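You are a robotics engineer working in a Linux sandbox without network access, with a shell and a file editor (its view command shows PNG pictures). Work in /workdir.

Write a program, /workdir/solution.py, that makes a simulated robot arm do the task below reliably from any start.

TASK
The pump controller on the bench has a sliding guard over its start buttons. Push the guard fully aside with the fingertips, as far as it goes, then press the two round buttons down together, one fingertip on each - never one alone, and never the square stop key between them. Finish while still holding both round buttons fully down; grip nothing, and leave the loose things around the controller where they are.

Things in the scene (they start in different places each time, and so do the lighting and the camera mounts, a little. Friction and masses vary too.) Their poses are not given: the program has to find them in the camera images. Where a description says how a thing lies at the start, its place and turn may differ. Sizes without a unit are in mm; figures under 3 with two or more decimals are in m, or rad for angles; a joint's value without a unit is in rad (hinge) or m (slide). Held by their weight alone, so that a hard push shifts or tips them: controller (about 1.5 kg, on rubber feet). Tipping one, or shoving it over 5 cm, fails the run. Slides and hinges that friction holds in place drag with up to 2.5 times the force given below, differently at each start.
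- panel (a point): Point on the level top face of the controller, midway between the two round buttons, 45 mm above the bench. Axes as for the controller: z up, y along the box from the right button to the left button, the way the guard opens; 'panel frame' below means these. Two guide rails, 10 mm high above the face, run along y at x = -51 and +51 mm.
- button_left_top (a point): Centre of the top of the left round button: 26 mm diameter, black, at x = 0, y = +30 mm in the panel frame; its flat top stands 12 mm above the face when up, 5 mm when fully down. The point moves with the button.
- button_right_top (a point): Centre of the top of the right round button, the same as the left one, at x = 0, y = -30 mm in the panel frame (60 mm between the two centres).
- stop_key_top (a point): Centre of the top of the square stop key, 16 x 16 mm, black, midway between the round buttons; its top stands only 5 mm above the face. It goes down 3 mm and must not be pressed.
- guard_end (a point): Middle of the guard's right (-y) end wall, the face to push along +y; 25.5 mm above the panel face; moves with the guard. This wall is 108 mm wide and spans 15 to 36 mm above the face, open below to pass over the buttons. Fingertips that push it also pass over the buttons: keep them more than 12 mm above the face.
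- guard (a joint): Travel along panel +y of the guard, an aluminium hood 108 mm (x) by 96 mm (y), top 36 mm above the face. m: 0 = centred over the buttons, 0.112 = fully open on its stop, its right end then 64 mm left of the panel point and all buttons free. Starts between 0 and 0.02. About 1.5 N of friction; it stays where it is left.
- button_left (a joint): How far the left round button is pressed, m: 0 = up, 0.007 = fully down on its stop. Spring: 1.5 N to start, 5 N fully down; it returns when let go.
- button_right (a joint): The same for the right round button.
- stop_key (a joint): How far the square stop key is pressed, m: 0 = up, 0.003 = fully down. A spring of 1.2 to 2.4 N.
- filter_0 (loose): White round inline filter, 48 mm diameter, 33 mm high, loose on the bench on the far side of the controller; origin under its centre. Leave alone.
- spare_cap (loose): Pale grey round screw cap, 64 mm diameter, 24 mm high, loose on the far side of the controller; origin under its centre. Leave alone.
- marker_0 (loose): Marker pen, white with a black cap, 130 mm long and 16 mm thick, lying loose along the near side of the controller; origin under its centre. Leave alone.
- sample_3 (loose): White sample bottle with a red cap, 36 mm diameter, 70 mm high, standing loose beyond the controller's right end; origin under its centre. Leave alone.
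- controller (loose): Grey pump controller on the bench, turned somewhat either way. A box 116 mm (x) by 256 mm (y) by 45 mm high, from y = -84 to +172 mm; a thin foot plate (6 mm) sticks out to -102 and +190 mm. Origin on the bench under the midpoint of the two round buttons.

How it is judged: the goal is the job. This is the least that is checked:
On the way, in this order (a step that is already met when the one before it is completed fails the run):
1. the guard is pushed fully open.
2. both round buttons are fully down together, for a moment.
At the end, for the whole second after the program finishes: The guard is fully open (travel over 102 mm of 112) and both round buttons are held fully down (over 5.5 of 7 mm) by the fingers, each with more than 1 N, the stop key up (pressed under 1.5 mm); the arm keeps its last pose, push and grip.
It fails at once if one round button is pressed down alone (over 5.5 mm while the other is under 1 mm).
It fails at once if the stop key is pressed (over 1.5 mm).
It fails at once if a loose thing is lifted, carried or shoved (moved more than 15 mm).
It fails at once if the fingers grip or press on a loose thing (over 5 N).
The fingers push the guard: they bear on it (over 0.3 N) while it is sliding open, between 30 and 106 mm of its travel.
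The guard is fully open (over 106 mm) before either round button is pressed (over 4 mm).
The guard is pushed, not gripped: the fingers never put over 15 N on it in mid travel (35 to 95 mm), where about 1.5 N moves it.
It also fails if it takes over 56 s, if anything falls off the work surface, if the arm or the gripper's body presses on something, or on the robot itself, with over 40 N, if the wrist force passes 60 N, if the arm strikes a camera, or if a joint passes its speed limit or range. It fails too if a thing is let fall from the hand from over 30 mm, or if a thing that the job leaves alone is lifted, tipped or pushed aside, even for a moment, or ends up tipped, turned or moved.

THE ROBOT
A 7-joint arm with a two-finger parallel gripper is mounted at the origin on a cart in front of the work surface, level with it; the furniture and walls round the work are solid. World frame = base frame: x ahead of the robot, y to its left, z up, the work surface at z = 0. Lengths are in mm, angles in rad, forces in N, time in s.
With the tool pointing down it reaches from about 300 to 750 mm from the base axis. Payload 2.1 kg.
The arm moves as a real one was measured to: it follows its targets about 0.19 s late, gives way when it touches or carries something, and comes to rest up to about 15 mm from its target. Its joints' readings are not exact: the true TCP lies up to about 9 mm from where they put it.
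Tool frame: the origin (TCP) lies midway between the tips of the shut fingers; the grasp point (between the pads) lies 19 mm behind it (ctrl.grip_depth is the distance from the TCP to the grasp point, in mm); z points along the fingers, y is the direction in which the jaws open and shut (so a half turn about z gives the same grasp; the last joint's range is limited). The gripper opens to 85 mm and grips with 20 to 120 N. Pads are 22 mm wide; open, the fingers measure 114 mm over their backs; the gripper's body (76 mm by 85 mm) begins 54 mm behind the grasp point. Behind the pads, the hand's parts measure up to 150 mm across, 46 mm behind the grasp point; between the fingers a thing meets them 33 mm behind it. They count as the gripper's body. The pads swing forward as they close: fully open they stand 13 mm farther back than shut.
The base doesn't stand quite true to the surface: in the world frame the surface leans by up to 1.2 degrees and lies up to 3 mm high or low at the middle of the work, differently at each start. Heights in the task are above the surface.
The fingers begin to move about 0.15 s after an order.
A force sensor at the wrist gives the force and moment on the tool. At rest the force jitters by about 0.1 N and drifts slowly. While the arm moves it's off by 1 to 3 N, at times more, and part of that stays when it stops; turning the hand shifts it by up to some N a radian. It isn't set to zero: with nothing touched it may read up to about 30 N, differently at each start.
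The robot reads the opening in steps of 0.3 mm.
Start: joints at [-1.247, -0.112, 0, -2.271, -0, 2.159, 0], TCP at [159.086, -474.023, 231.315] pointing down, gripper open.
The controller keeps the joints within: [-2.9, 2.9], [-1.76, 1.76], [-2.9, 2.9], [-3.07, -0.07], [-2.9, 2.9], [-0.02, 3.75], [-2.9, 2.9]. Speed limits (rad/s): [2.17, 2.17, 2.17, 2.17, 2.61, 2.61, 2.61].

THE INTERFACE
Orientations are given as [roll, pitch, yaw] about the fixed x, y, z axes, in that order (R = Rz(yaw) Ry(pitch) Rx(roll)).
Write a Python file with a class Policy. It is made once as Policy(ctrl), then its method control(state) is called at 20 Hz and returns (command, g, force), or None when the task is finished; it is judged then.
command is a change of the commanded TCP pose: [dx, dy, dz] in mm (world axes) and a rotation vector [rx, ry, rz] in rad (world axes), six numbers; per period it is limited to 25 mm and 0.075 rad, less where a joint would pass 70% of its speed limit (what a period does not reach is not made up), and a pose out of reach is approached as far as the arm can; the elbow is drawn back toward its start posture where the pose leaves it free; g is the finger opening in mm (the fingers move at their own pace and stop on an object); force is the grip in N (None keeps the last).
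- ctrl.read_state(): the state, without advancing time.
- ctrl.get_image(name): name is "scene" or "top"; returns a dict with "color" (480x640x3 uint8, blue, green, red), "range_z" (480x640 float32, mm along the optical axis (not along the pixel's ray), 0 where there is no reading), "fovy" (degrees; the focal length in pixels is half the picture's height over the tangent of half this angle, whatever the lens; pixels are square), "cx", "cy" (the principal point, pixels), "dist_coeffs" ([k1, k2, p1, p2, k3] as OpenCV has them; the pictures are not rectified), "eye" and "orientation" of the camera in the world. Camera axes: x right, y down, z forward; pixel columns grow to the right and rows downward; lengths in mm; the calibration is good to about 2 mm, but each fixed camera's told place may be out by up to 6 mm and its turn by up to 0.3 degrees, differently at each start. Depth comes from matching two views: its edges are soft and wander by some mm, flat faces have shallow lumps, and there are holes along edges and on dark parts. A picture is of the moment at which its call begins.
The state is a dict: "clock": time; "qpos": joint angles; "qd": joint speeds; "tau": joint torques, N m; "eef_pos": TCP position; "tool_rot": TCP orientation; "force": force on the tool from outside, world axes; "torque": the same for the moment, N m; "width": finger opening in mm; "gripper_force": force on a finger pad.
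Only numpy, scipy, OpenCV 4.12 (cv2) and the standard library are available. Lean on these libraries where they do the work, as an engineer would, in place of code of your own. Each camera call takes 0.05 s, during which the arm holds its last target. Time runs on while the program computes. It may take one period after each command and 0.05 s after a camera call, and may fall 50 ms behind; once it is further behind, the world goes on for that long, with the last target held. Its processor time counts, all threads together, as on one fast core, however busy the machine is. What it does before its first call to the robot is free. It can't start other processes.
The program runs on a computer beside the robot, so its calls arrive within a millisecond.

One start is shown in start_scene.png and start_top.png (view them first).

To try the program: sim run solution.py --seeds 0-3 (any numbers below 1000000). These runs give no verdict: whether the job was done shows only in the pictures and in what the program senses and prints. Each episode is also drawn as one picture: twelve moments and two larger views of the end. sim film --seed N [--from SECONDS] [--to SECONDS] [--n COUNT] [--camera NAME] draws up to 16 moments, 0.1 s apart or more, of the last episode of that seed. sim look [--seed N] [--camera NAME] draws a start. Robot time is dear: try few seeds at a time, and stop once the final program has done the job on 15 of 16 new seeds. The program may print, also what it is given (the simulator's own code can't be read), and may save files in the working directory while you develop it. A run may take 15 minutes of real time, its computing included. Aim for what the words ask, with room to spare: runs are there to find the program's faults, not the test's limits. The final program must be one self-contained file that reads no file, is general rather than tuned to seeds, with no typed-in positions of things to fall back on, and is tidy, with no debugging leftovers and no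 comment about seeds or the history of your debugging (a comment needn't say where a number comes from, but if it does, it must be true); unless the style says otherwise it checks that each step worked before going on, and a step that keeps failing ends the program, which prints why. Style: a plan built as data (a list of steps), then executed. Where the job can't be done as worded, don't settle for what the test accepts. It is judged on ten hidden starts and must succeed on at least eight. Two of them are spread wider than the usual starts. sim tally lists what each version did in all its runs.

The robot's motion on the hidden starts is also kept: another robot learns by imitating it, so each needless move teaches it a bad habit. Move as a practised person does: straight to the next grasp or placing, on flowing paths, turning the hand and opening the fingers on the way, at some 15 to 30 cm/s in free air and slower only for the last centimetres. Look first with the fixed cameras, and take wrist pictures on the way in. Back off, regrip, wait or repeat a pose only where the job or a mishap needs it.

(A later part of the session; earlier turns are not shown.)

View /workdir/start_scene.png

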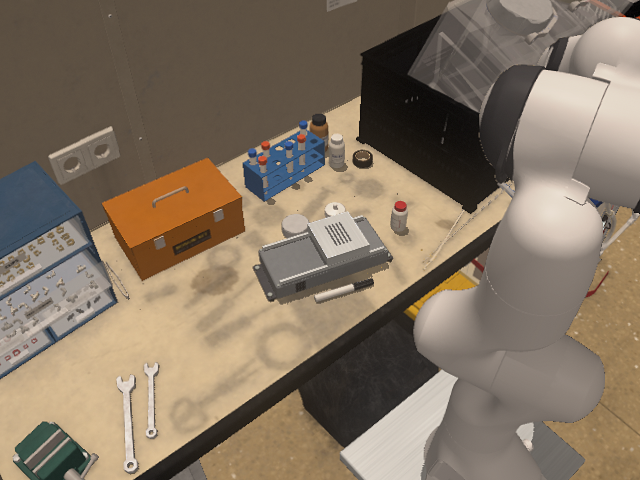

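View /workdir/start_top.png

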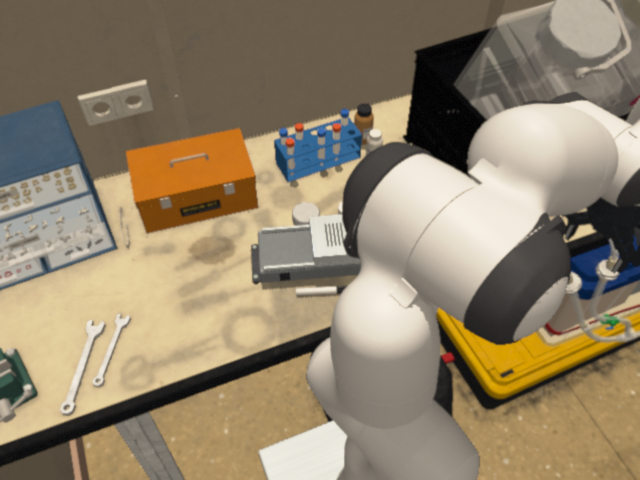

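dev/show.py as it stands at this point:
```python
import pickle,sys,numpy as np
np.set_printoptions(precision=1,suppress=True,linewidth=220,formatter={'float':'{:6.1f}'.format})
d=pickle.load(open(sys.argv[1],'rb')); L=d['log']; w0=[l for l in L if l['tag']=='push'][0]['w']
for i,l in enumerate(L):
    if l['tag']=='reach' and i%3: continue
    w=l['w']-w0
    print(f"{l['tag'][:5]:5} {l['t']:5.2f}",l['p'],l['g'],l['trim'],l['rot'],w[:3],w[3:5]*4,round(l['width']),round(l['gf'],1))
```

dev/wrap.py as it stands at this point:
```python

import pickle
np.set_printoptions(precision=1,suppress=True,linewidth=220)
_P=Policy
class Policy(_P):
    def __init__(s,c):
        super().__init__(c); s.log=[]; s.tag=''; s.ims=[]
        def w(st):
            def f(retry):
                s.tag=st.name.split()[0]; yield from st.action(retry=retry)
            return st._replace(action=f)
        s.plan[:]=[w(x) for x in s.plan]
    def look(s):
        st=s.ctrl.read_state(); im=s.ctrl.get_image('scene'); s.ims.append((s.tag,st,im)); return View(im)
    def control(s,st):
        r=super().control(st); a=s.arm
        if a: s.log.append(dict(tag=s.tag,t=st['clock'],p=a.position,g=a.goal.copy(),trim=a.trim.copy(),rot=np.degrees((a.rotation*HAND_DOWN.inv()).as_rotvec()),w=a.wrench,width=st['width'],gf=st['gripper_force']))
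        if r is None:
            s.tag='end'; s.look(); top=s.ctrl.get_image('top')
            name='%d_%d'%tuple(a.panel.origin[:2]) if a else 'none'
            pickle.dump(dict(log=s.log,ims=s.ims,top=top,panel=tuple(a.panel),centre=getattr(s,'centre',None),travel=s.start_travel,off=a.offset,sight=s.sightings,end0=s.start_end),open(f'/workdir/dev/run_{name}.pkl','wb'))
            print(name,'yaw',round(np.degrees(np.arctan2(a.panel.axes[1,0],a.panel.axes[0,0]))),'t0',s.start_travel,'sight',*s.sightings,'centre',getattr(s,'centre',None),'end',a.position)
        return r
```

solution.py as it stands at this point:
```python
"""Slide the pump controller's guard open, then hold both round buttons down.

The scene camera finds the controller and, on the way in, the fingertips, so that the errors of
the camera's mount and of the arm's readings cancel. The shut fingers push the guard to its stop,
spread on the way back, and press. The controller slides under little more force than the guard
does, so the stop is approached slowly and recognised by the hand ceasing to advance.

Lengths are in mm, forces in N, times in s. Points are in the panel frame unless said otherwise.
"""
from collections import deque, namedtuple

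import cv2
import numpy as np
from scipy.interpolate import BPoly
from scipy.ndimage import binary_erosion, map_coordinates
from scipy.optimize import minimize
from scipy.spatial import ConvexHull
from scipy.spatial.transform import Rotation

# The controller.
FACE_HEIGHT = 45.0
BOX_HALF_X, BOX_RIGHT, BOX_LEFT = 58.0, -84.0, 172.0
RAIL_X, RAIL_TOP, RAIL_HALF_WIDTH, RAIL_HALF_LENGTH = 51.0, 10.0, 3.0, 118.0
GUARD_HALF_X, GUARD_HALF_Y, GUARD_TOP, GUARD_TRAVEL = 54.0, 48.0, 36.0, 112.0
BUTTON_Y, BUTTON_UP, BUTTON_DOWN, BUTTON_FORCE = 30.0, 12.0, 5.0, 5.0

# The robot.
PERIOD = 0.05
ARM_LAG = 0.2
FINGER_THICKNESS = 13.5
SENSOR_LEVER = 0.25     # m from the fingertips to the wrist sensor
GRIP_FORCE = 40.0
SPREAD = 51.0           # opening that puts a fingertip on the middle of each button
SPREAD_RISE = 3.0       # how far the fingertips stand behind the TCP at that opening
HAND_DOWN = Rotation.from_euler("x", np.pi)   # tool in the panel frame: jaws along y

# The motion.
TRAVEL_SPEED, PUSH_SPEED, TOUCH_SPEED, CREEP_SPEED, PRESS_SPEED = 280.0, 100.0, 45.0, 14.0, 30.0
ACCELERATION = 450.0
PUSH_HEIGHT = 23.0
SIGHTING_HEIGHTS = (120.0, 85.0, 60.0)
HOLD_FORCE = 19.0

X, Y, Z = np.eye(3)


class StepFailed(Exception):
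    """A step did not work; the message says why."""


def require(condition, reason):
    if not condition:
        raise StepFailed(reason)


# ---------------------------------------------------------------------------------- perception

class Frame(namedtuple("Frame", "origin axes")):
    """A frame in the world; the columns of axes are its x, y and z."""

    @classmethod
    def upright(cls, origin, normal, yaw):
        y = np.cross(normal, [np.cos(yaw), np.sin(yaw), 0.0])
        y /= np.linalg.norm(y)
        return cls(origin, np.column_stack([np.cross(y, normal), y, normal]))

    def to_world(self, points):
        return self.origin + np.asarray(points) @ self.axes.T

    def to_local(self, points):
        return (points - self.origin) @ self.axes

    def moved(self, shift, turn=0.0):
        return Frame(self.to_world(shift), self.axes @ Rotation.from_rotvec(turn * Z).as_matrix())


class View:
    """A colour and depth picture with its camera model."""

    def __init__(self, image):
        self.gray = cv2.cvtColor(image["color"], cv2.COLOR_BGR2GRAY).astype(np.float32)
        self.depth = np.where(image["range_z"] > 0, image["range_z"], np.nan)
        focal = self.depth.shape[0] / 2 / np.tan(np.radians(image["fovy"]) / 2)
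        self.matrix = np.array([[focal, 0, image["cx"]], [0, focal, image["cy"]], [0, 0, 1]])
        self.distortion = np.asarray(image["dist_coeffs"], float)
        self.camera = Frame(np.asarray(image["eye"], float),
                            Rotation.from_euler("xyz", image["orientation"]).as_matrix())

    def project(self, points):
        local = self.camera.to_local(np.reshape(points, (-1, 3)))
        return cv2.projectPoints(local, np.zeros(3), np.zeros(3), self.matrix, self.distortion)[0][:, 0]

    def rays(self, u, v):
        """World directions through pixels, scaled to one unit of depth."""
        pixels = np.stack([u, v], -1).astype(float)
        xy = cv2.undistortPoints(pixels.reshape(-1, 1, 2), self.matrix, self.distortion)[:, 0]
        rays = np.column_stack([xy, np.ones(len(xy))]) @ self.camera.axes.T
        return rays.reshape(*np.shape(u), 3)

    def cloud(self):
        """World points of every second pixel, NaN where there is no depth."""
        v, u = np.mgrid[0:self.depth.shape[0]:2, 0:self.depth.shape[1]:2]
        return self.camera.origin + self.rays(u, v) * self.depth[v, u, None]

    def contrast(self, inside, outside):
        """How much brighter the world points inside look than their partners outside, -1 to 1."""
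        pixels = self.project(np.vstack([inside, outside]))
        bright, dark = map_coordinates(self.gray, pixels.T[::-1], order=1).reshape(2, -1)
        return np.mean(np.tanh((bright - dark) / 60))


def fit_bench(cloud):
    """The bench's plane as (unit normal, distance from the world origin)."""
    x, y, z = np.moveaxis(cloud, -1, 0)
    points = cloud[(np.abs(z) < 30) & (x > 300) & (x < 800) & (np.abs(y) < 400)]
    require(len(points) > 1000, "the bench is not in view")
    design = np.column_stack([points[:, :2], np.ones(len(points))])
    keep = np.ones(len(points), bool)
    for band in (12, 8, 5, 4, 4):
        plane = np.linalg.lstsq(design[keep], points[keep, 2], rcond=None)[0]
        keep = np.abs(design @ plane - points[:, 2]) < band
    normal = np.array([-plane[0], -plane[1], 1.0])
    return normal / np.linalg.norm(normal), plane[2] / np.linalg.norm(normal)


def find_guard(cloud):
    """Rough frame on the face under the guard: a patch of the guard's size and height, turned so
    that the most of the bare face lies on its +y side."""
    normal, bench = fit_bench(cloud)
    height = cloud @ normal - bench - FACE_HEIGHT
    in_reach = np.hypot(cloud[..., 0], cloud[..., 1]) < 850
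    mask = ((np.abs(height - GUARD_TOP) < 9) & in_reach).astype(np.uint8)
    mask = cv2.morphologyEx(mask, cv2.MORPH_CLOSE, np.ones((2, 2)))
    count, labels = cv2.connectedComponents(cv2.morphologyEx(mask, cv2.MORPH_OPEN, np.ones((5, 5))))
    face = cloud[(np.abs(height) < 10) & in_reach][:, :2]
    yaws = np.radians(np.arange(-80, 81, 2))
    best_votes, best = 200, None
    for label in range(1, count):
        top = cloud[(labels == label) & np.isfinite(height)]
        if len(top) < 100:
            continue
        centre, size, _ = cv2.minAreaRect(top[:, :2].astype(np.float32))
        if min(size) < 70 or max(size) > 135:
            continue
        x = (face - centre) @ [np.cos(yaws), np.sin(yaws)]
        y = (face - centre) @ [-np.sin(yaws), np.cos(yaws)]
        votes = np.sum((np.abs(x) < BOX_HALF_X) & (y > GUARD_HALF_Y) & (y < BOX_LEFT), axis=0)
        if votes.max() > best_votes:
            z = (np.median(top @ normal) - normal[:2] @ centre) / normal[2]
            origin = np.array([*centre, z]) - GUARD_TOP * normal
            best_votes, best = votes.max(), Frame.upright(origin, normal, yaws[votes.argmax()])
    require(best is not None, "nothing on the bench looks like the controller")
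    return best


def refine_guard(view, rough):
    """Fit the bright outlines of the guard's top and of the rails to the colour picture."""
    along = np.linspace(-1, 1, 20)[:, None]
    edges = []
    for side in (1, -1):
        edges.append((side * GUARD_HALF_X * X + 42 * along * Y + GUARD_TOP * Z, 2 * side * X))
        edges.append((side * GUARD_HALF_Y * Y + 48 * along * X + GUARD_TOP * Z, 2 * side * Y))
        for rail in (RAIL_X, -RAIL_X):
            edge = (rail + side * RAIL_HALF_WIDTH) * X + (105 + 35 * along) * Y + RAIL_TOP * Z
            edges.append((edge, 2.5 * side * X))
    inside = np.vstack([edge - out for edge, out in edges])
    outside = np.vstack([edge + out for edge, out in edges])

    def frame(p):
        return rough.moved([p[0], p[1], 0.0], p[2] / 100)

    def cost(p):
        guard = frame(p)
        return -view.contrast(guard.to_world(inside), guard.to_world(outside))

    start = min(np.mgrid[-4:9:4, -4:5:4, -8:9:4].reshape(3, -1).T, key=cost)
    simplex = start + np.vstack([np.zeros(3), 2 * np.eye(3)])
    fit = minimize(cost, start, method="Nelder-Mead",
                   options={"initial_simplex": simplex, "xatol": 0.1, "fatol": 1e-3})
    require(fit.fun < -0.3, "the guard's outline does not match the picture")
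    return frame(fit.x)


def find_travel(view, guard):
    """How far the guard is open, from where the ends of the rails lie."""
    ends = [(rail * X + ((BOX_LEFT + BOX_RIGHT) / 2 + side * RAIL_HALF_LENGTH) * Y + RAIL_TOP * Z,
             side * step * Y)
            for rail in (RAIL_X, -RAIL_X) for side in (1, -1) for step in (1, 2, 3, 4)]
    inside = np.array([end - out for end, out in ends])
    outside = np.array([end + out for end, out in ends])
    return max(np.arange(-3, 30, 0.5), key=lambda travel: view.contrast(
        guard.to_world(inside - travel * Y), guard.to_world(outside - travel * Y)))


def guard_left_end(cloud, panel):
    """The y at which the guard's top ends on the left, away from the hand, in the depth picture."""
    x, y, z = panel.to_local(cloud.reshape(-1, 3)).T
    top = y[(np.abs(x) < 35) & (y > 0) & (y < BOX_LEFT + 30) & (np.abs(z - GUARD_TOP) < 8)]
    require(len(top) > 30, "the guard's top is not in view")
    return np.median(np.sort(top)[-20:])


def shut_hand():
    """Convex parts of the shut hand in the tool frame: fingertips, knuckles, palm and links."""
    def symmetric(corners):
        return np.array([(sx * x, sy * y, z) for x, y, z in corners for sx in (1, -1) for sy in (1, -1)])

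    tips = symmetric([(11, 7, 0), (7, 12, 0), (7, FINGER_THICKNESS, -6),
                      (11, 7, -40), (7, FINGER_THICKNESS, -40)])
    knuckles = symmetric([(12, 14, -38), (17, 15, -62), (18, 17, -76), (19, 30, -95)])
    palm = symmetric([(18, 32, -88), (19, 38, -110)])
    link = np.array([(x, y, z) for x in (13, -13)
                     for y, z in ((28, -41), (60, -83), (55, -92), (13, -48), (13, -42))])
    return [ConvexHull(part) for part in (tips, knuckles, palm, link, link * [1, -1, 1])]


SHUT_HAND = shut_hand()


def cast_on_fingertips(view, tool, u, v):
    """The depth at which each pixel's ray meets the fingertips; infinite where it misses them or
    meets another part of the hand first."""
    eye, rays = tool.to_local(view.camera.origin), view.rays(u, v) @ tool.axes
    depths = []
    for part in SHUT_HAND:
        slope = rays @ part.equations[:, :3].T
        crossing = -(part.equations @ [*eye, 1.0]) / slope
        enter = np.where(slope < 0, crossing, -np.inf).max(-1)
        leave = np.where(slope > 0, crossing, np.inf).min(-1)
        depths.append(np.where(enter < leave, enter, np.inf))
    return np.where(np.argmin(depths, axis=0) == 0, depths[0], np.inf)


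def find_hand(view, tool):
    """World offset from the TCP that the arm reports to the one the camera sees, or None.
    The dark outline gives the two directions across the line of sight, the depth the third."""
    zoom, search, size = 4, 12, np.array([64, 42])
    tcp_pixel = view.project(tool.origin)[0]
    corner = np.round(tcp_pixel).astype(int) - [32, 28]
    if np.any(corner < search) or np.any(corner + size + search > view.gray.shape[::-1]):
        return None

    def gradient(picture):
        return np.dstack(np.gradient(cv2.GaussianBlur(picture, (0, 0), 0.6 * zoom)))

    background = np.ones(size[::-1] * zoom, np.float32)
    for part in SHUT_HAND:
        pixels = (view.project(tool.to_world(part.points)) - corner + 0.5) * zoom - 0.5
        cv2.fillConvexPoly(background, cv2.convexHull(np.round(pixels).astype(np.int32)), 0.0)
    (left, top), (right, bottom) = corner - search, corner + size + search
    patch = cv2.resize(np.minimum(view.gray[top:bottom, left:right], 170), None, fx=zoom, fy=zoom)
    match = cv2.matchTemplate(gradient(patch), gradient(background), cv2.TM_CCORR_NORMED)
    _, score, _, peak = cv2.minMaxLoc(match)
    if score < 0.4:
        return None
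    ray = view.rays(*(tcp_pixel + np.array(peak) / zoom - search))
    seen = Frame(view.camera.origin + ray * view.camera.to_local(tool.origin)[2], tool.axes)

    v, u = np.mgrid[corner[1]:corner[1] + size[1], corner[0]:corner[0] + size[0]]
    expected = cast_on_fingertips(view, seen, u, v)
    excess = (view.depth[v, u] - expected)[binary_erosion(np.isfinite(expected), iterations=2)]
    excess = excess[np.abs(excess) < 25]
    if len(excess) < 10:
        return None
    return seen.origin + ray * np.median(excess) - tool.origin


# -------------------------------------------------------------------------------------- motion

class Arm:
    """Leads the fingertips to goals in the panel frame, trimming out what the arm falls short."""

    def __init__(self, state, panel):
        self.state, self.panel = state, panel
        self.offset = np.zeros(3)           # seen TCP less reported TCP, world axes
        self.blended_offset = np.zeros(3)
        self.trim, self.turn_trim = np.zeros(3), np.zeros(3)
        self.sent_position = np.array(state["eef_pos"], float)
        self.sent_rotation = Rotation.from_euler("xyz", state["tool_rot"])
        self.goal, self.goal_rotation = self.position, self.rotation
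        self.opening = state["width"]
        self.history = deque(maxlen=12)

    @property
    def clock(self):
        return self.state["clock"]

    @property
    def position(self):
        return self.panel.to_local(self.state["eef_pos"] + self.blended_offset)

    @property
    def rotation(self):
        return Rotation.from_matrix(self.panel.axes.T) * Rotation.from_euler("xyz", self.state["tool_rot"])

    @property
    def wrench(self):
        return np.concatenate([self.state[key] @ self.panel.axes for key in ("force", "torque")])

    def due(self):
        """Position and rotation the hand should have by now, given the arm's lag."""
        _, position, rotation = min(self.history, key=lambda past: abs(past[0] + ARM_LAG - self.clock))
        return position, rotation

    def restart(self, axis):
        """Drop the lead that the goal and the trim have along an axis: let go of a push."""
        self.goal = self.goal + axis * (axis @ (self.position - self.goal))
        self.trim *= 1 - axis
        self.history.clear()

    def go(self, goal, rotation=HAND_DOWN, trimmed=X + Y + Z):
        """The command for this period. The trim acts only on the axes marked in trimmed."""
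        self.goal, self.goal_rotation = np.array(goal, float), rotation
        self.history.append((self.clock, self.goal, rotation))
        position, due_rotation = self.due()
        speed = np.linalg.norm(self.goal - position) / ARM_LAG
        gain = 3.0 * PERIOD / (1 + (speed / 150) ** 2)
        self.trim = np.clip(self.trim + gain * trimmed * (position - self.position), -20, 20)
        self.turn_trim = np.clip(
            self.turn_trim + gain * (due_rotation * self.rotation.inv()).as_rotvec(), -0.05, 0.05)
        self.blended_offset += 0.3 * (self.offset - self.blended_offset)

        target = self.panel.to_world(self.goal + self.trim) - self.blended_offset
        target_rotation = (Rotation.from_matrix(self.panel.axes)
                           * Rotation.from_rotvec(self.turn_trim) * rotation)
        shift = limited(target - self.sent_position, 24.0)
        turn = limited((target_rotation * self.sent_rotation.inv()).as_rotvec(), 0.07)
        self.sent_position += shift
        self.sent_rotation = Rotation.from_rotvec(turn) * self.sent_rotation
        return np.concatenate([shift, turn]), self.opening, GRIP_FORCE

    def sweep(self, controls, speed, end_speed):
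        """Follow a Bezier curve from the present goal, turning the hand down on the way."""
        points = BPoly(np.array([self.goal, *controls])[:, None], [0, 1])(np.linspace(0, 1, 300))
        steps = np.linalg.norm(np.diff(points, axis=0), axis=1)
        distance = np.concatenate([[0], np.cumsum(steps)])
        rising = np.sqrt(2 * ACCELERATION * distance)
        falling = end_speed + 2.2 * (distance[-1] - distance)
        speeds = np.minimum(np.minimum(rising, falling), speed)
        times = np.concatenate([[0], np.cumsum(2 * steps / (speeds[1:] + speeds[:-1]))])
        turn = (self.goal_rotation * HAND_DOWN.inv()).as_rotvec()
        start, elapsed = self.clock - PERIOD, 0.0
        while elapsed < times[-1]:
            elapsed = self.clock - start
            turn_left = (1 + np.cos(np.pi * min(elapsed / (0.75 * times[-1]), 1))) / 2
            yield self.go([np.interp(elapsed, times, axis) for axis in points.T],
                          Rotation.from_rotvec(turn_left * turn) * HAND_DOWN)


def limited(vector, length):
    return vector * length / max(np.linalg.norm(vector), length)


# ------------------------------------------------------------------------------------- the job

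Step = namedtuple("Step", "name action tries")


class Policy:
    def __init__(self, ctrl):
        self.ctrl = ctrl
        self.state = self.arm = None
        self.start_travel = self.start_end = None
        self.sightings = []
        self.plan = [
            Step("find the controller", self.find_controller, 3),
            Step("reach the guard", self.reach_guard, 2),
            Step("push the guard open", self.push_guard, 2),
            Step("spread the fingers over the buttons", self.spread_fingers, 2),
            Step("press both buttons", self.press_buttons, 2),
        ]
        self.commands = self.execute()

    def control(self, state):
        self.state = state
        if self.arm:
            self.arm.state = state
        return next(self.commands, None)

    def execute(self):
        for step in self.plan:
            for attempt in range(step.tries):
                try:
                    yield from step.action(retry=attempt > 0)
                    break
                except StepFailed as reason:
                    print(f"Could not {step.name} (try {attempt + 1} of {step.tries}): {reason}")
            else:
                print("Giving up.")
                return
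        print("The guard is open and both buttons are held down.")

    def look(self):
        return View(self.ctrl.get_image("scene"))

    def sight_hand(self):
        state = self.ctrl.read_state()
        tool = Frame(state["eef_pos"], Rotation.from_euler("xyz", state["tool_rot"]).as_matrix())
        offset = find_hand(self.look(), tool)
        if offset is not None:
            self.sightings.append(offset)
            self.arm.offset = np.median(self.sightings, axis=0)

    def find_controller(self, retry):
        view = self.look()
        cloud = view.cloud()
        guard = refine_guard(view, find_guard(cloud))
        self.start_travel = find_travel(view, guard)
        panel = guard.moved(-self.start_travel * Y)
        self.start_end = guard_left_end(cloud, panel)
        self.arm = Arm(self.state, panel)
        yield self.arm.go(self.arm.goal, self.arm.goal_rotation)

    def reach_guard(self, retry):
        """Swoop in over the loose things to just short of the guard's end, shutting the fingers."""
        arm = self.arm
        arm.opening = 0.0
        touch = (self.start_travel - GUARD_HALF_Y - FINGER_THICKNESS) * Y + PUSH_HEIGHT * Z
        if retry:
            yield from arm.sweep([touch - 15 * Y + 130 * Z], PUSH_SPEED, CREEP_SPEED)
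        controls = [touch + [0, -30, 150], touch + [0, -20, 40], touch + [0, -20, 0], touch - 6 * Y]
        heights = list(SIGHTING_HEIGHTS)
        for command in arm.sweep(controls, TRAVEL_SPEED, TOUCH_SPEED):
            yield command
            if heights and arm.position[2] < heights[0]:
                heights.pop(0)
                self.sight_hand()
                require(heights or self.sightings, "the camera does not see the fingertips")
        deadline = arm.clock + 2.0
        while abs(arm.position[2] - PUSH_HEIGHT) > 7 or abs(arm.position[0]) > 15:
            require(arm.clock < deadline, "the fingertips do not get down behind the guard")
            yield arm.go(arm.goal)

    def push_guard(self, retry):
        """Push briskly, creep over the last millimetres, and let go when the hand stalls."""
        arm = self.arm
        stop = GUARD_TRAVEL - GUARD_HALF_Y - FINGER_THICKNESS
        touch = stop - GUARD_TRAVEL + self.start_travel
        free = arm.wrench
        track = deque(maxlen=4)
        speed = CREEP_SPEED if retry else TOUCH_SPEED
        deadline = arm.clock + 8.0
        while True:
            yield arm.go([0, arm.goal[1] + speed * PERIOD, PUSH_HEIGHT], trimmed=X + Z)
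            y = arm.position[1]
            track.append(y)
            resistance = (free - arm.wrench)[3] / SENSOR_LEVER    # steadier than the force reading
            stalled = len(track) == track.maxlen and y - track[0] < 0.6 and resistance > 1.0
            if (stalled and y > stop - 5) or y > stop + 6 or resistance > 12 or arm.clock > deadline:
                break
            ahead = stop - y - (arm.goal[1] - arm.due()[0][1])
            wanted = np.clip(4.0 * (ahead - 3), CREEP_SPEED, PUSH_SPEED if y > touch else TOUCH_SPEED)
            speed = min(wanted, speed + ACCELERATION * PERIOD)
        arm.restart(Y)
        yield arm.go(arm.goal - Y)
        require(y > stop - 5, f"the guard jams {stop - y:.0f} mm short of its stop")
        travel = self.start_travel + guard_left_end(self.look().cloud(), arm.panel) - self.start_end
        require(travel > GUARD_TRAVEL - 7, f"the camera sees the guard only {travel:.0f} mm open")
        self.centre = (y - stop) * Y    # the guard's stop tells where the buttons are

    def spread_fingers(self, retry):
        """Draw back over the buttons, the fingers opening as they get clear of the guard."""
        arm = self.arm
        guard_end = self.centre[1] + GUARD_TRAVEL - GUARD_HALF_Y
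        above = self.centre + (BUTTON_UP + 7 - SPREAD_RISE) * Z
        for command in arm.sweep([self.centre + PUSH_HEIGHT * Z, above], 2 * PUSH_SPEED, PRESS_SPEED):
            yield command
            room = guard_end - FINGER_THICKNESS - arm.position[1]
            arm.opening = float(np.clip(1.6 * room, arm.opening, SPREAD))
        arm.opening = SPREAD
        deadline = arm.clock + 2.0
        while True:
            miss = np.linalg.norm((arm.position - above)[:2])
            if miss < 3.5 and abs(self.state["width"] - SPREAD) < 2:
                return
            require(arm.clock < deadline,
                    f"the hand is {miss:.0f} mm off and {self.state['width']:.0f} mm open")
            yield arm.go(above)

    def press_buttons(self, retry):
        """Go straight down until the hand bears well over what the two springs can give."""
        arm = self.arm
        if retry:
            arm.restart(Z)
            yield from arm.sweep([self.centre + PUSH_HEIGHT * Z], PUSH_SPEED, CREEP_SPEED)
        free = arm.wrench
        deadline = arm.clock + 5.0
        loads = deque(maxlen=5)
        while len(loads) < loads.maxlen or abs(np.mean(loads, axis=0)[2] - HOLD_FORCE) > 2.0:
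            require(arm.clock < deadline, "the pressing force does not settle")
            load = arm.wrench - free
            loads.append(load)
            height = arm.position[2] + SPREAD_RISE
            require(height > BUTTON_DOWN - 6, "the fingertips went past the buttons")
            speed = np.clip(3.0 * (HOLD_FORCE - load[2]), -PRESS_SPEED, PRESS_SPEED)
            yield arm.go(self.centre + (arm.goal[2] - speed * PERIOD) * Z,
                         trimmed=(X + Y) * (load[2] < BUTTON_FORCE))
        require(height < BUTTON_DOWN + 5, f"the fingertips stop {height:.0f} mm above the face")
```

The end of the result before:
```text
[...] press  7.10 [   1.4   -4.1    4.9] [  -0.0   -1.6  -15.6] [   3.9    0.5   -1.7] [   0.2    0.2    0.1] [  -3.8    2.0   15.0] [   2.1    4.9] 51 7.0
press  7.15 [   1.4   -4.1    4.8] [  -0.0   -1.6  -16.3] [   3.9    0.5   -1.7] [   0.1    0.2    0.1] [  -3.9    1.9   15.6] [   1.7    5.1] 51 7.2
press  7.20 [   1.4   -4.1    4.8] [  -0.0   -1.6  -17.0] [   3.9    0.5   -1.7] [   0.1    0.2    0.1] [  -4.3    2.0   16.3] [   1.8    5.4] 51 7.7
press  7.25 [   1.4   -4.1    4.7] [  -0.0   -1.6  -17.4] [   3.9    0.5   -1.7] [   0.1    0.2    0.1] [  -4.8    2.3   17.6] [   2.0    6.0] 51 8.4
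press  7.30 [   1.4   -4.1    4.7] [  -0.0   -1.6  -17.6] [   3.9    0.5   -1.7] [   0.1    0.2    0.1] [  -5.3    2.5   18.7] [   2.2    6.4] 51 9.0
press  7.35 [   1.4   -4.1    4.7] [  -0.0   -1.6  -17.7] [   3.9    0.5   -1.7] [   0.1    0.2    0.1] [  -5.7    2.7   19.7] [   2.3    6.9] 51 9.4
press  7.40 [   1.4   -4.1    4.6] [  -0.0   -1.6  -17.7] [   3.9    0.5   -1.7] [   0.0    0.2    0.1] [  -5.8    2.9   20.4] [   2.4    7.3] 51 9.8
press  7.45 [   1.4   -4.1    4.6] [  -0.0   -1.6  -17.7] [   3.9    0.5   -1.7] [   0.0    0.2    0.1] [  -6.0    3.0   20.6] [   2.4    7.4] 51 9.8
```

```bash
cd /workdir; python3 - <<'E'
s=open('solution.py').read()
def rep(a,b):
    global s
    assert s.count(a)==1,a
    s=s.replace(a,b)
def between(a,b,new):
    global s
    i=s.index(a); j=s.index(b,i) if b else len(s); s=s[:i]+new+s[j:]
rep("FINGER_THICKNESS = 13.5","FINGER_THICKNESS = 14.0")
rep("SENSOR_LEVER = 0.25     # m from the fingertips to the wrist sensor","SENSOR_LEVER = 255.0    # from the fingertips to the wrist sensor")
rep("SPREAD_RISE = 3.0       # how far the fingertips stand behind the TCP at that opening\n","")
rep("280.0, 100.0, 45.0, 14.0, 30.0","280.0, 110.0, 50.0, 25.0, 45.0")
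rep("PUSH_HEIGHT = 23.0","PUSH_HEIGHT = 25.0")
rep("HOLD_FORCE = 19.0","HOLD_FORCE = 24.0\nMAX_ROLL = 0.06")
rep("and recognised by the hand ceasing to advance","and recognised by the first rise in load")
between("def guard_left_end","def shut_hand",'''def rectify_guard_top(view, guard, right, left):
    """Log brightness of a strip in the plane of the guard's top, one sample per mm."""
    x, y = np.mgrid[-40:41, right:left + 1]
    pixels = view.project(guard.to_world(np.dstack([x, y, np.full(x.shape, GUARD_TOP)])))
    return np.log(10 + map_coordinates(view.gray, pixels.T[::-1], order=1)).reshape(x.shape)


def track_guard(view, panel, pattern):
    """The guard's travel, from where the pattern on its top now lies; None if it is hidden."""
    half = pattern.shape[1] // 2
    strip = rectify_guard_top(view, panel, -half, int(GUARD_TRAVEL) + 20 + half)
    _, score, _, peak = cv2.minMaxLoc(cv2.matchTemplate(strip, pattern, cv2.TM_CCOEFF_NORMED))
    return peak[0] if score > 0.6 else None


''')
between("    @property\n    def wrench","    def due",'''    @property
    def force(self):
        return self.state["force"] @ self.panel.axes

    @property
    def roll_moment(self):
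        """Moment about the panel's x at the wrist sensor, N mm."""
        return 1000 * self.state["torque"] @ self.panel.axes[:, 0]

''')
rep("self.trim, self.turn_trim = np.zeros(3), np.zeros(3)","self.miss, self.trim, self.turn_trim = np.zeros((3, 3))")
rep("        self.trim *= 1 - axis\n","        self.trim = self.trim * (1 - axis)\n")
between("    def go(","        target_rotation =",'''    def steer(self):
        """Correct the turn, and the error across the path; along it the arm merely trails."""
        position, rotation = self.due()
        heading = limited((self.goal - position) / 2, 1.0)
        miss = position - self.position
        self.miss = miss - heading * (heading @ miss)
        speed = np.linalg.norm(self.goal - position) / ARM_LAG
        gain = 3.0 * PERIOD / (1 + (speed / 150) ** 2)
        self.trim = limited(self.trim + gain * self.miss, 20.0)
        self.turn_trim = limited(self.turn_trim + gain * (rotation * self.rotation.inv()).as_rotvec(), 0.05)

    def go(self, goal, rotation=HAND_DOWN, steer=True):
        """The command for this period. Without steer the corrections stay as they are."""
        self.goal, self.goal_rotation = np.array(goal, float), rotation
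        self.history.append((self.clock, self.goal, rotation))
        if steer:
            self.steer()
        self.blended_offset += 0.3 * (self.offset - self.blended_offset)
        target = self.panel.to_world(self.goal + self.trim + 0.7 * self.miss) - self.blended_offset
''')
rep("self.start_travel = self.start_end = None","self.start_travel = self.guard_pattern = self.centre = None")
between("        cloud = view.cloud()\n        guard","    def reach_guard",'''        guard = refine_guard(view, find_guard(view.cloud()))
        self.start_travel = find_travel(view, guard)
        self.guard_pattern = rectify_guard_top(view, guard, -30, 30)
        self.arm = Arm(self.state, guard.moved(-self.start_travel * Y))
        yield self.arm.go(self.arm.goal, self.arm.goal_rotation)

''')
between("    def push_guard",None,'''    def push_guard(self, retry):
        """Push briskly, slow down for the last millimetres, and let go when the load rises.
        The load is taken from the wrist's moment, which is steadier than its force."""
        arm = self.arm
        stop = GUARD_TRAVEL - GUARD_HALF_Y - FINGER_THICKNESS
        touch = stop - GUARD_TRAVEL + self.start_travel
        if not retry:
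            self.free_moment, self.drag = arm.roll_moment, deque([0.0], maxlen=15)
        speed = CREEP_SPEED if retry else TOUCH_SPEED
        deadline = arm.clock + 8.0
        while True:
            yield arm.go([0, arm.goal[1] + speed * PERIOD, PUSH_HEIGHT])
            y = arm.position[1]
            load = (self.free_moment - arm.roll_moment) / SENSOR_LEVER
            felt_stop = y > stop - 6 and load > np.median(self.drag) + 0.7
            if felt_stop or y > stop + 5 or load > 10 or arm.clock > deadline:
                break
            if load > 0.5:
                self.drag.append(load)
            due_y = arm.due()[0][1]
            ahead = stop - y - (arm.goal[1] - due_y)
            wanted = np.clip(4.5 * ahead, CREEP_SPEED, PUSH_SPEED if due_y > touch else TOUCH_SPEED)
            speed = min(wanted, speed + ACCELERATION * PERIOD)
        arm.restart(Y)
        yield arm.go(arm.goal - Y)
        require(y > stop - 6, f"the guard jams {stop - y:.0f} mm short of its stop")
        travel = track_guard(self.look(), arm.panel, self.guard_pattern)
        if travel is None:
            require(load > 1.0, "the guard is neither seen nor felt at the fingertips")
        else:
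            require(travel > GUARD_TRAVEL - 4, f"the camera sees the guard only {travel} mm open")
        self.centre = (y - stop) * Y    # the guard's stop tells where the buttons are

    def spread_fingers(self, retry):
        """Draw back over the buttons, the fingers opening as they get clear of the guard."""
        arm = self.arm
        guard_end = self.centre[1] + GUARD_TRAVEL - GUARD_HALF_Y
        above = self.centre + (BUTTON_UP + 7) * Z
        for command in arm.sweep([self.centre + PUSH_HEIGHT * Z, above], 2 * PUSH_SPEED, PRESS_SPEED):
            yield command
            room = guard_end - FINGER_THICKNESS - arm.position[1]
            arm.opening = float(np.clip(2 * room, arm.opening, SPREAD))
        arm.opening = SPREAD
        deadline = arm.clock + 2.0
        while True:
            miss = np.linalg.norm((arm.position - above)[:2])
            if miss < 5 and abs(self.state["width"] - SPREAD) < 3:
                return
            require(arm.clock < deadline,
                    f"the hand is {miss:.0f} mm off and {self.state['width']:.0f} mm open")
            yield arm.go(above)

    def press_buttons(self, retry):
        """Go down until each finger bears well over what its button's spring can give. The hand
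        gives way to side loads, and rolls toward the lighter finger until the two bear alike."""
        arm = self.arm
        if retry:
            arm.restart(Z)
            yield from arm.sweep([self.centre + PUSH_HEIGHT * Z], PUSH_SPEED, CREEP_SPEED)
        deadline = arm.clock + 6.0
        free = deque([arm.force], maxlen=5)
        while (arm.force - np.median(free, axis=0))[2] < 2.5:
            require(arm.position[2] > 0 and arm.clock < deadline, "the fingertips do not meet the buttons")
            free.append(arm.force)
            yield arm.go(self.centre + (arm.goal[2] - PRESS_SPEED * PERIOD) * Z)

        balanced, recent, roll = [], deque(maxlen=4), 0.0
        while True:
            load = arm.force - np.median(free, axis=0)
            # Left finger's force less the right one's, plus a bias that shows on the springs alone.
            difference = (arm.roll_moment - SENSOR_LEVER * load[1]) / BUTTON_Y
            if not balanced or (load[2] < 2 * BUTTON_FORCE and not recent):
                balanced.append(difference)
            imbalance = difference - np.mean(balanced)
            if load[2] > 2.5 * BUTTON_FORCE:
                recent.append((load[2], imbalance))
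                roll = np.clip(roll + 0.004 * imbalance * PERIOD, -MAX_ROLL, MAX_ROLL)
                total, uneven = np.mean(recent, axis=0)
                if len(recent) == recent.maxlen and abs(total - HOLD_FORCE) < 2.5 and abs(uneven) < 5:
                    break
            require(arm.clock < deadline, "the two fingers do not come to bear fully and alike")
            velocity = limited(5.0 * (load - HOLD_FORCE * Z), 1.5 * PRESS_SPEED)
            yield arm.go(arm.goal + velocity * PERIOD, Rotation.from_rotvec(roll * X) * HAND_DOWN, steer=False)
        height = arm.position[2]
        require(abs(height - BUTTON_DOWN) < 6, f"the fingertips stop {height:.0f} mm above the face")
''')
rep("        self.sightings = []\n","        self.free_moment = self.drag = None\n        self.sightings = []\n")
open('solution.py','w').write(s)
w=open('dev/wrap.py').read()
w=w.replace("w=a.wrench","w=np.r_[a.force,st['torque']@a.panel.axes]").replace(",end0=s.start_end","")
w=w.replace("_P=Policy","""_tg=track_guard
def track_guard(v,p,pat):
    r=_tg(v,p,pat); print('guard seen at',r,round(float(cv2.matchTemplate(rectify_guard_top(v,p,-30,162),pat,cv2.TM_CCOEFF_NORMED).max()),2)); return r
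_P=Policy""")
open('dev/wrap.py','w').write(w)
E
rm dev/run_*; cat solution.py dev/wrap.py > dev/logged.py; sim run dev/logged.py --seeds 0-2;  python3 dev/show.py dev/run_470_-76.pkl | awk '$2>1.8'
```

```text
seed 0: ran (8.5 s)
  peaks (forces smoothed over 0.04 s; joint_speed as a share of its limit): {'wrist_N': 24.86, 'joint_speed': 0.21}
  printed:
    guard seen at 112 0.72
    The guard is open and both buttons are held down.
    470_-76 yaw -11 t0 0.5 sight [-6.5  0.1 -5. ] [-6.9 -0.3 -5.1] [-4.5 -2.1 -8.5] centre [-0.  -0.3 -0. ] end [-2.2 -0.7  3.4]
seed 1: ran (8.25 s)
  peaks (forces smoothed over 0.04 s; joint_speed as a share of its limit): {'wrist_N': 24.44, 'joint_speed': 0.25}
  printed:
    guard seen at 113 0.66
    The guard is open and both buttons are held down.
    508_-41 yaw 21 t0 15.5 sight [ 3.5  2.9 -7.1] [ 2.6  4.2 -5.8] [ 4.2  2.2 -8.6] centre [-0.  -1.6 -0. ] end [-1.9 -2.3  3.4]
seed 2: ran (8.95 s)
  peaks (forces smoothed over 0.04 s; joint_speed as a share of its limit): {'wrist_N': 24.35, 'joint_speed': 0.25}
  printed:
    guard seen at None 0.38
    The guard is open and both buttons are held down.
    491_5 yaw -36 t0 7.0 sight [-3.2  7.3 -6.9] [-5.1  9.  -5.1] [-6.1  9.8 -3.9] centre [0.  0.8 0. ] end [-2.6 -2.8  5.7]
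seed 0 drawn, picture: /workdir/pics/film_14_0.png
seed 1 drawn, picture: /workdir/pics/film_14_1.png
seed 2 drawn, picture: /workdir/pics/film_14_2.png
3 run
reach  1.85 [ -49.7 -157.7  133.8] [ -17.5 -111.0   93.7] [  -0.8    0.5    1.3] [  -1.0   -0.3   -3.5] [   1.2   -0.2    1.0] [   0.5   -0.1] 0 0.0
reach  2.05 [ -31.6 -118.7  100.8] [  -5.4  -89.5   64.3] [  -0.1    0.3    1.5] [  -0.2   -0.5    0.9] [   1.9    1.1    0.7] [   0.6   -0.3] 0 0.0
reach  2.20 [ -22.8  -99.8   80.1] [  -1.7  -81.3   47.0] [   2.9    0.3    2.3] [   0.3   -0.4    1.7] [  -1.2   -0.3    1.0] [   0.2    0.3] 0 0.0
reach  2.40 [  -5.5  -83.7   59.2] [  -0.1  -74.5   30.7] [   4.4   -0.2    2.3] [   0.4   -0.3    1.7] [   0.7    0.1    0.5] [   0.3   -0.1] 0 0.0
reach  2.60 [  -0.4  -75.2   38.5] [   0.0  -67.5   25.0] [   4.3   -1.8    0.9] [   0.6    0.0    1.2] [   0.1   -0.3    0.3] [   0.2   -0.0] 0 0.0
push   2.70 [  -0.2  -73.4   30.6] [   0.0  -65.0   25.0] [   4.4   -2.1   -0.1] [   0.6    0.1    0.9] [   0.0    0.0    0.0] [   0.0    0.0] 0 0.0
push   2.75 [  -0.2  -72.4   27.4] [   0.0  -62.5   25.0] [   4.4   -2.1   -0.4] [   0.6    0.2    0.7] [   0.4    0.1   -0.0] [   0.1   -0.1] 0 0.0
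push   2.80 [  -0.2  -71.3   25.0] [   0.0  -60.0   25.0] [   4.4   -2.1   -0.4] [   0.6    0.3    0.6] [   0.4   -0.4   -0.1] [  -0.1   -0.0] 0 0.0
push   2.85 [  -0.1  -70.1   23.4] [   0.0  -57.5   25.0] [   4.4   -2.1   -0.2] [   0.5    0.3    0.4] [   0.3   -1.0    0.6] [  -0.1   -0.0] 0 0.0
push   2.90 [   0.1  -68.2   22.5] [   0.0  -55.0   25.0] [   4.4   -2.1    0.1] [   0.5    0.3    0.2] [   0.6   -0.7    0.5] [  -0.1   -0.1] 0 0.0
push   2.95 [   0.3  -65.8   22.3] [   0.0  -52.5   25.0] [   4.4   -2.1    0.5] [   0.4    0.4    0.1] [   0.4   -0.3    1.5] [  -0.0   -0.0] 0 0.0
push   3.00 [   0.7  -63.0   22.3] [   0.0  -48.9   25.0] [   4.3   -2.1    0.8] [   0.4    0.3    0.0] [  -0.4   -3.7    1.1] [  -3.5    0.8] 0 1.8
push   3.05 [   0.9  -60.7   22.2] [   0.0  -44.1   25.0] [   4.2   -2.1    1.2] [   0.3    0.3    0.0] [  -1.1   -2.1    1.7] [  -1.9    1.8] 0 1.0
push   3.10 [   1.1  -58.9   22.2] [   0.0  -38.6   25.0] [   4.0   -2.1    1.5] [   0.2    0.4   -0.0] [  -1.3   -1.7    1.4] [  -2.0    1.9] 0 1.0
push   3.15 [   1.3  -57.0   22.2] [   0.0  -33.1   25.0] [   3.9   -2.1    1.8] [   0.1    0.4   -0.1] [  -1.6   -2.8    0.9] [  -2.2    2.1] 0 1.0
push   3.20 [   1.4  -54.7   22.2] [   0.0  -27.6   25.0] [   3.8   -2.1    2.1] [   0.1    0.4   -0.1] [  -2.0   -3.2    1.3] [  -2.4    2.2] 0 1.1
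push   3.25 [   1.4  -51.6   22.2] [   0.0  -22.1   25.0] [   3.6   -2.1    2.4] [   0.1    0.4   -0.2] [  -1.5   -3.2    1.4] [  -2.5    2.0] 0 1.1
push   3.30 [   1.3  -47.6   22.2] [   0.0  -16.6   25.0] [   3.5   -2.1    2.6] [   0.0    0.4   -0.2] [  -1.1   -3.3   -0.3] [  -2.7    1.3] 0 1.2
push   3.35 [   1.3  -42.8   22.2] [   0.0  -11.1   25.0] [   3.4   -2.1    2.9] [   0.0    0.4   -0.2] [  -0.8   -3.8   -0.2] [  -2.7    0.8] 0 1.2
push   3.40 [   1.3  -37.4   22.2] [   0.0   -5.6   25.0] [   3.2   -2.1    3.2] [  -0.0    0.4   -0.2] [  -1.1   -3.2   -0.1] [  -2.6    0.8] 0 1.2
push   3.45 [   1.3  -31.6   22.2] [   0.0   -0.1   25.0] [   3.1   -2.1    3.5] [  -0.0    0.4   -0.2] [  -0.7   -2.8   -0.1] [  -2.5    0.5] 0 1.2
push   3.50 [   1.3  -25.7   22.2] [   0.0    5.4   25.0] [   3.0   -2.1    3.7] [  -0.0    0.5   -0.2] [   0.3   -2.2   -1.9] [  -2.6   -0.1] 0 1.2
push   3.55 [   1.3  -19.8   22.2] [   0.0   10.9   25.0] [   2.9   -2.1    4.0] [  -0.1    0.5   -0.1] [   0.2   -2.9   -1.9] [  -2.5    0.0] 0 1.2
push   3.60 [   1.3  -14.0   22.3] [   0.0   16.4   25.0] [   2.7   -2.1    4.3] [  -0.1    0.4   -0.1] [  -0.3   -2.7   -2.0] [  -2.5    0.0] 0 1.2
push   3.65 [   1.3   -8.3   22.5] [   0.0   21.9   25.0] [   2.6   -2.1    4.5] [  -0.1    0.4   -0.1] [  -0.2   -2.5   -1.5] [  -2.4   -0.1] 0 1.2
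push   3.70 [   1.4   -2.7   22.8] [   0.0   27.4   25.0] [   2.5   -2.1    4.7] [  -0.1    0.4   -0.0] [   0.3   -2.7   -1.0] [  -2.4   -0.1] 0 1.2
push   3.75 [   1.3    2.8   23.1] [   0.0   32.9   25.0] [   2.3   -2.1    4.9] [  -0.1    0.3   -0.0] [   0.1   -2.4   -1.4] [  -2.4   -0.2] 0 1.2
push   3.80 [   1.3    8.2   23.4] [   0.0   38.4   25.0] [   2.2   -2.1    5.1] [  -0.2    0.3   -0.0] [   0.6   -2.9   -0.4] [  -2.4   -0.2] 0 1.2
push   3.85 [   1.3   13.5   23.8] [   0.0   42.9   25.0] [   2.1   -2.1    5.2] [  -0.2    0.2   -0.0] [   0.7   -2.8   -0.6] [  -2.5   -0.3] 0 1.2
push   3.90 [   1.2   18.9   24.1] [   0.0   46.4   25.0] [   2.0   -2.1    5.3] [  -0.2    0.2   -0.0] [   0.7   -2.8   -1.4] [  -2.4   -0.4] 0 1.2
push   3.95 [   1.1   24.3   24.3] [   0.0   49.1   25.0] [   1.8   -2.1    5.4] [  -0.2    0.1   -0.0] [   0.5   -2.3   -1.0] [  -2.4   -0.5] 0 1.2
push   4.00 [   1.1   29.6   24.4] [   0.0   51.3   25.0] [   1.7   -2.1    5.5] [  -0.2    0.0   -0.0] [   0.2   -1.9   -0.7] [  -2.2   -0.8] 0 1.2
push   4.05 [   1.0   34.6   24.5] [   0.0   52.9   25.0] [   1.6   -2.1    5.5] [  -0.2   -0.0   -0.0] [   1.1   -2.0   -0.6] [  -2.1   -1.0] 0 1.1
push   4.10 [   0.9   39.1   24.6] [   0.0   54.1   25.0] [   1.4   -2.1    5.6] [  -0.2   -0.1    0.0] [   1.4   -2.2   -0.5] [  -2.0   -1.1] 0 1.1
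push   4.15 [   0.8   42.8   24.7] [   0.0   55.4   25.0] [   1.3   -2.1    5.6] [  -0.2   -0.2    0.0] [   1.4   -1.9   -0.5] [  -1.8   -1.2] 0 1.1
push   4.20 [   0.7   45.7   24.8] [   0.0   56.6   25.0] [   1.2   -2.1    5.6] [  -0.2   -0.2    0.0] [   1.5   -1.8    0.0] [  -1.7   -1.2] 0 1.0
push   4.25 [   0.6   47.8   24.9] [   0.0   57.9   25.0] [   1.1   -2.1    5.7] [  -0.2   -0.3    0.1] [   1.8   -2.0    0.1] [  -1.8   -1.3] 0 1.0
push   4.30 [   0.5   49.3   25.0] [   0.0   59.1   25.0] [   1.0   -2.1    5.7] [  -0.2   -0.3    0.1] [   1.7   -1.9   -0.3] [  -1.8   -1.3] 0 1.0
push   4.35 [   0.5   49.6   25.0] [   0.0   60.4   25.0] [   1.0   -2.1    5.7] [  -0.3   -0.3    0.1] [   1.0   -3.2   -0.9] [  -3.0   -0.8] 0 1.4
push   4.40 [   0.5   49.6   24.9] [   0.0   61.6   25.0] [   0.9   -2.1    5.7] [  -0.3   -0.3    0.0] [   0.9   -3.0    0.0] [  -2.8   -0.9] 0 1.3
push   4.45 [   0.5   49.7   25.0] [   0.0   48.7   25.0] [   0.8   -0.2    5.7] [  -0.3   -0.3    0.0] [   1.0   -3.7   -0.4] [  -3.6   -0.9] 0 1.8
sprea  4.50 [   0.5   49.7   25.0] [   0.0   48.1   25.0] [   0.7   -0.3    5.7] [  -0.3   -0.3   -0.0] [   1.1   -4.1   -0.1] [  -4.0   -1.0] 0 1.9
sprea  4.60 [   0.6   49.0   25.0] [   0.0   43.6   25.0] [   0.7   -0.3    5.7] [  -0.4   -0.3   -0.1] [   0.3   -0.0    0.6] [   0.3    0.0] 0 0.0
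sprea  4.65 [   0.7   48.3   25.1] [   0.0   39.7   24.9] [   0.6   -0.3    5.7] [  -0.4   -0.3   -0.2] [   0.1   -0.2    0.6] [   0.3    0.1] 0 0.0
sprea  4.70 [   0.9   47.5   25.1] [   0.0   34.6   24.9] [   0.4   -0.3    5.6] [  -0.5   -0.3   -0.2] [  -0.1    0.0    0.9] [   0.5    0.1] 0 0.0
sprea  4.75 [   1.0   46.3   25.2] [   0.0   28.8   24.7] [   0.3   -0.3    5.6] [  -0.5   -0.3   -0.4] [   0.0   -0.0    0.9] [   0.6    0.1] 0 0.0
sprea  4.80 [   1.3   44.3   25.3] [   0.0   23.5   24.4] [   0.2   -0.3    5.6] [  -0.5   -0.4   -0.5] [  -0.2    0.5    0.5] [   0.6    0.1] 1 0.0
sprea  4.85 [   1.6   41.3   25.3] [   0.0   18.7   24.2] [   0.0   -0.3    5.6] [  -0.6   -0.4   -0.5] [   0.4    0.2    0.7] [   0.6    0.1] 3 0.0
sprea  4.90 [   1.9   37.2   25.3] [   0.0   14.5   23.8] [  -0.2   -0.3    5.5] [  -0.6   -0.4   -0.5] [   0.5    0.3    1.1] [   0.6    0.0] 4 0.0
sprea  4.95 [   2.1   32.3   25.1] [   0.0   10.7   23.3] [  -0.4   -0.3    5.5] [  -0.7   -0.3   -0.5] [   0.5    0.4    0.7] [   0.5   -0.0] 7 0.0
sprea  5.00 [   2.0   27.1   24.8] [   0.0    7.3   22.8] [  -0.6   -0.3    5.5] [  -0.7   -0.3   -0.4] [   0.6   -0.3    0.8] [   0.4    0.0] 10 0.0
sprea  5.05 [   1.7   22.0   24.5] [   0.0    4.3   22.1] [  -0.8   -0.3    5.5] [  -0.7   -0.2   -0.4] [   0.5   -0.4    0.8] [   0.3   -0.1] 16 0.0
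sprea  5.10 [   1.4   17.2   24.1] [   0.0    1.7   21.2] [  -1.0   -0.3    5.6] [  -0.7   -0.1   -0.4] [  -0.6   -0.3    0.5] [   0.2    0.0] 23 0.0
sprea  5.15 [   1.0   12.9   23.7] [   0.0   -0.1   19.7] [  -1.1   -0.3    5.6] [  -0.6   -0.0   -0.3] [  -0.8   -0.9    0.4] [   0.2    0.1] 30 0.0
sprea  5.20 [   0.5    9.0   23.3] [   0.0   -0.3   19.0] [  -1.2   -0.3    5.6] [  -0.5    0.0   -0.3] [   0.2   -0.9    0.6] [   0.2    0.0] 37 0.0
sprea  5.25 [   0.1    5.5   23.0] [   0.0   -0.3   19.0] [  -1.2   -0.3    5.6] [  -0.5    0.1   -0.2] [   0.3   -1.2    1.1] [   0.1   -0.0] 45 0.0
press  5.30 [  -0.3    2.6   22.7] [   0.0   -0.3   16.8] [  -1.2   -0.3    5.7] [  -0.4    0.1   -0.2] [   0.7   -0.4    0.5] [   0.1   -0.0] 51 0.0
press  5.35 [  -0.7    0.3   22.4] [   0.0   -0.3   14.5] [  -1.1   -0.4    5.7] [  -0.3    0.2   -0.2] [   0.1   -0.4    1.1] [   0.0   -0.0] 51 0.0
press  5.40 [  -1.0   -1.1   22.1] [   0.0   -0.3   12.2] [  -0.9   -0.3    5.7] [  -0.3    0.2   -0.1] [  -0.0   -0.3    0.5] [   0.0   -0.0] 51 0.0
press  5.45 [  -1.2   -1.8   21.9] [   0.0   -0.3   10.0] [  -0.8   -0.1    5.7] [  -0.2    0.2   -0.1] [   0.2   -0.5    1.1] [   0.1   -0.0] 51 0.0
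press  5.50 [  -1.3   -2.1   21.6] [   0.0   -0.3    7.8] [  -0.6    0.2    5.7] [  -0.2    0.2   -0.0] [   0.2   -0.5    0.9] [   0.2   -0.1] 51 0.0
press  5.55 [  -1.5   -2.1   21.2] [   0.0   -0.3    5.5] [  -0.4    0.4    5.7] [  -0.1    0.1    0.0] [   0.3   -0.1    1.4] [   0.2   -0.0] 51 0.0
press  5.60 [  -1.6   -2.0   20.4] [   0.0   -0.3    3.2] [  -0.2    0.6    5.7] [  -0.1    0.0    0.0] [   0.0   -0.1    1.3] [   0.2    0.0] 51 0.0
press  5.65 [  -1.8   -1.9   19.3] [   0.0   -0.3    1.0] [   0.1    0.8    5.7] [  -0.1   -0.1    0.0] [  -0.2   -0.1    1.3] [   0.2    0.0] 51 0.0
press  5.70 [  -1.9   -1.9   17.7] [  -0.0   -0.3   -1.2] [   0.3    1.1    5.7] [  -0.1   -0.1    0.0] [   0.3   -0.4    1.2] [   0.2    0.0] 51 0.0
press  5.75 [  -1.9   -1.7   15.9] [  -0.0   -0.3   -3.5] [   0.6    1.3    5.7] [  -0.0   -0.2    0.0] [   0.4   -0.3    1.4] [   0.2    0.1] 51 0.0
press  5.80 [  -1.9   -1.4   13.7] [  -0.0   -0.3   -5.8] [   0.9    1.4    5.7] [   0.0   -0.2    0.1] [   0.2    0.0    1.0] [   0.3    0.1] 51 0.0
press  5.85 [  -1.9   -1.1   11.4] [  -0.0   -0.3   -8.0] [   1.1    1.5    5.7] [   0.1   -0.2    0.1] [   0.1   -0.1    1.8] [  -0.0    0.2] 51 0.6
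press  5.90 [  -1.8   -1.1    9.3] [  -0.2   -0.4  -11.4] [   1.1    1.5    5.7] [   0.1   -0.2    0.1] [  -1.0   -0.4    5.4] [   0.7    1.5] 51 2.3
press  5.95 [  -1.8   -1.1    7.9] [  -0.5   -0.5  -14.7] [   1.1    1.5    5.7] [   0.1   -0.2    0.0] [  -1.2   -0.7    6.5] [  -0.5    2.1] 51 2.9
press  6.00 [  -1.8   -1.1    7.0] [  -0.9   -0.4  -18.1] [   1.1    1.5    5.7] [   0.1   -0.2    0.0] [  -2.0    0.0    7.6] [   0.0    2.7] 51 3.3
press  6.05 [  -1.8   -1.1    6.4] [  -1.5   -0.4  -21.4] [   1.1    1.5    5.7] [   0.1   -0.2    0.1] [  -2.9   -0.1    8.3] [   0.2    3.3] 51 3.6
press  6.10 [  -1.8   -1.1    5.5] [  -2.1   -0.4  -24.7] [   1.1    1.5    5.7] [   0.1   -0.2    0.1] [  -3.1    0.2    9.1] [  -0.1    3.7] 51 4.1
press  6.15 [  -1.8   -1.1    4.4] [  -2.9   -0.4  -28.0] [   1.1    1.5    5.7] [   0.1   -0.2    0.1] [  -3.3   -0.1   10.4] [  -0.1    3.9] 51 4.6
press  6.20 [  -1.8   -1.1    3.8] [  -5.0   -0.2  -28.7] [   1.1    1.5    5.7] [   0.1   -0.3    0.1] [  -8.0    0.6   22.5] [  -0.3    9.3] 51 10.9
press  6.25 [  -1.8   -1.1    3.9] [  -6.7   -0.3  -29.9] [   1.1    1.5    5.7] [   0.0   -0.3    0.1] [  -6.8   -0.3   20.4] [  -1.2    8.0] 51 9.8
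press  6.30 [  -1.9   -1.1    3.7] [  -8.8   -0.3  -30.2] [   1.1    1.5    5.7] [   0.0   -0.4    0.1] [  -8.0   -0.4   24.4] [  -1.8    9.2] 51 11.9
press  6.35 [  -1.8   -1.1    3.7] [ -10.6   -0.3  -30.5] [   1.1    1.5    5.7] [   0.0   -0.4    0.1] [  -7.3   -0.0   24.1] [  -1.4    8.6] 51 11.5
press  6.40 [  -2.0   -1.1    3.6] [ -12.4   -0.3  -30.6] [   1.1    1.5    5.7] [  -0.0   -0.6    0.1] [  -6.9   -0.1   24.8] [  -1.4    8.2] 51 12.1
press  6.45 [  -2.0   -1.0    3.7] [ -14.0   -0.3  -30.9] [   1.1    1.5    5.7] [  -0.0   -0.8    0.1] [  -6.1   -0.1   24.2] [  -1.5    7.1] 51 11.7
press  6.50 [  -2.0   -1.0    3.6] [ -15.4   -0.4  -31.1] [   1.1    1.5    5.7] [  -0.1   -1.0    0.2] [  -5.6   -0.4   24.4] [  -1.6    6.3] 51 11.7
press  6.55 [  -2.0   -1.0    3.6] [ -16.7   -0.5  -31.5] [   1.1    1.5    5.7] [  -0.1   -1.2    0.2] [  -4.9   -0.6   23.8] [  -1.6    5.5] 51 11.5
press  6.60 [  -2.1   -1.0    3.6] [ -17.8   -0.6  -31.9] [   1.1    1.5    5.7] [  -0.1   -1.4    0.2] [  -4.1   -0.6   23.8] [  -1.7    4.7] 51 11.4
press  6.65 [  -2.1   -0.9    3.5] [ -18.7   -0.7  -32.3] [   1.1    1.5    5.7] [  -0.2   -1.6    0.2] [  -3.5   -0.4   23.6] [  -1.7    4.1] 51 11.3
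press  6.70 [  -2.1   -0.9    3.5] [ -19.5   -0.7  -32.7] [   1.1    1.5    5.7] [  -0.2   -1.8    0.3] [  -2.9   -0.2   23.7] [  -1.6    3.5] 51 11.4
press  6.75 [  -2.2   -0.9    3.5] [ -20.2   -0.8  -33.2] [   1.1    1.5    5.7] [  -0.2   -2.0    0.2] [  -2.8   -0.4   23.6] [  -1.8    3.2] 51 11.4
press  6.80 [  -2.2   -0.8    3.5] [ -21.0   -0.9  -33.6] [   1.1    1.5    5.7] [  -0.2   -2.1    0.2] [  -2.7   -0.6   23.6] [  -2.0    2.9] 51 11.4
press  6.85 [  -2.2   -0.8    3.4] [ -21.6   -1.0  -34.1] [   1.1    1.5    5.7] [  -0.3   -2.3    0.2] [  -2.2   -0.5   23.5] [  -1.8    2.5] 51 11.4
press  6.90 [  -2.2   -0.8    3.4] [ -22.2   -1.1  -34.3] [   1.1    1.5    5.7] [  -0.4   -2.4    0.2] [  -2.4   -0.6   24.3] [  -1.6    2.4] 51 11.6
press  6.95 [  -2.2   -0.8    3.4] [ -22.8   -1.2  -34.6] [   1.1    1.5    5.7] [  -0.5   -2.5    0.2] [  -2.2   -0.6   24.3] [  -1.3    2.1] 51 11.6
press  7.00 [  -2.2   -0.8    3.4] [ -23.4   -1.4  -34.8] [   1.1    1.5    5.7] [  -0.6   -2.6    0.2] [  -2.0   -0.6   24.3] [  -1.0    1.9] 51 11.7
press  7.05 [  -2.2   -0.7    3.4] [ -23.8   -1.6  -35.1] [   1.1    1.5    5.7] [  -0.7   -2.7    0.2] [  -1.7   -1.0   24.4] [  -0.7    1.7] 51 11.8
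press  7.10 [  -2.2   -0.7    3.4] [ -23.8   -1.6  -35.1] [   1.1    1.5    5.7] [  -0.8   -2.8    0.2] [  -1.6   -0.7   24.5] [  -0.3    1.5] 51 11.8
```

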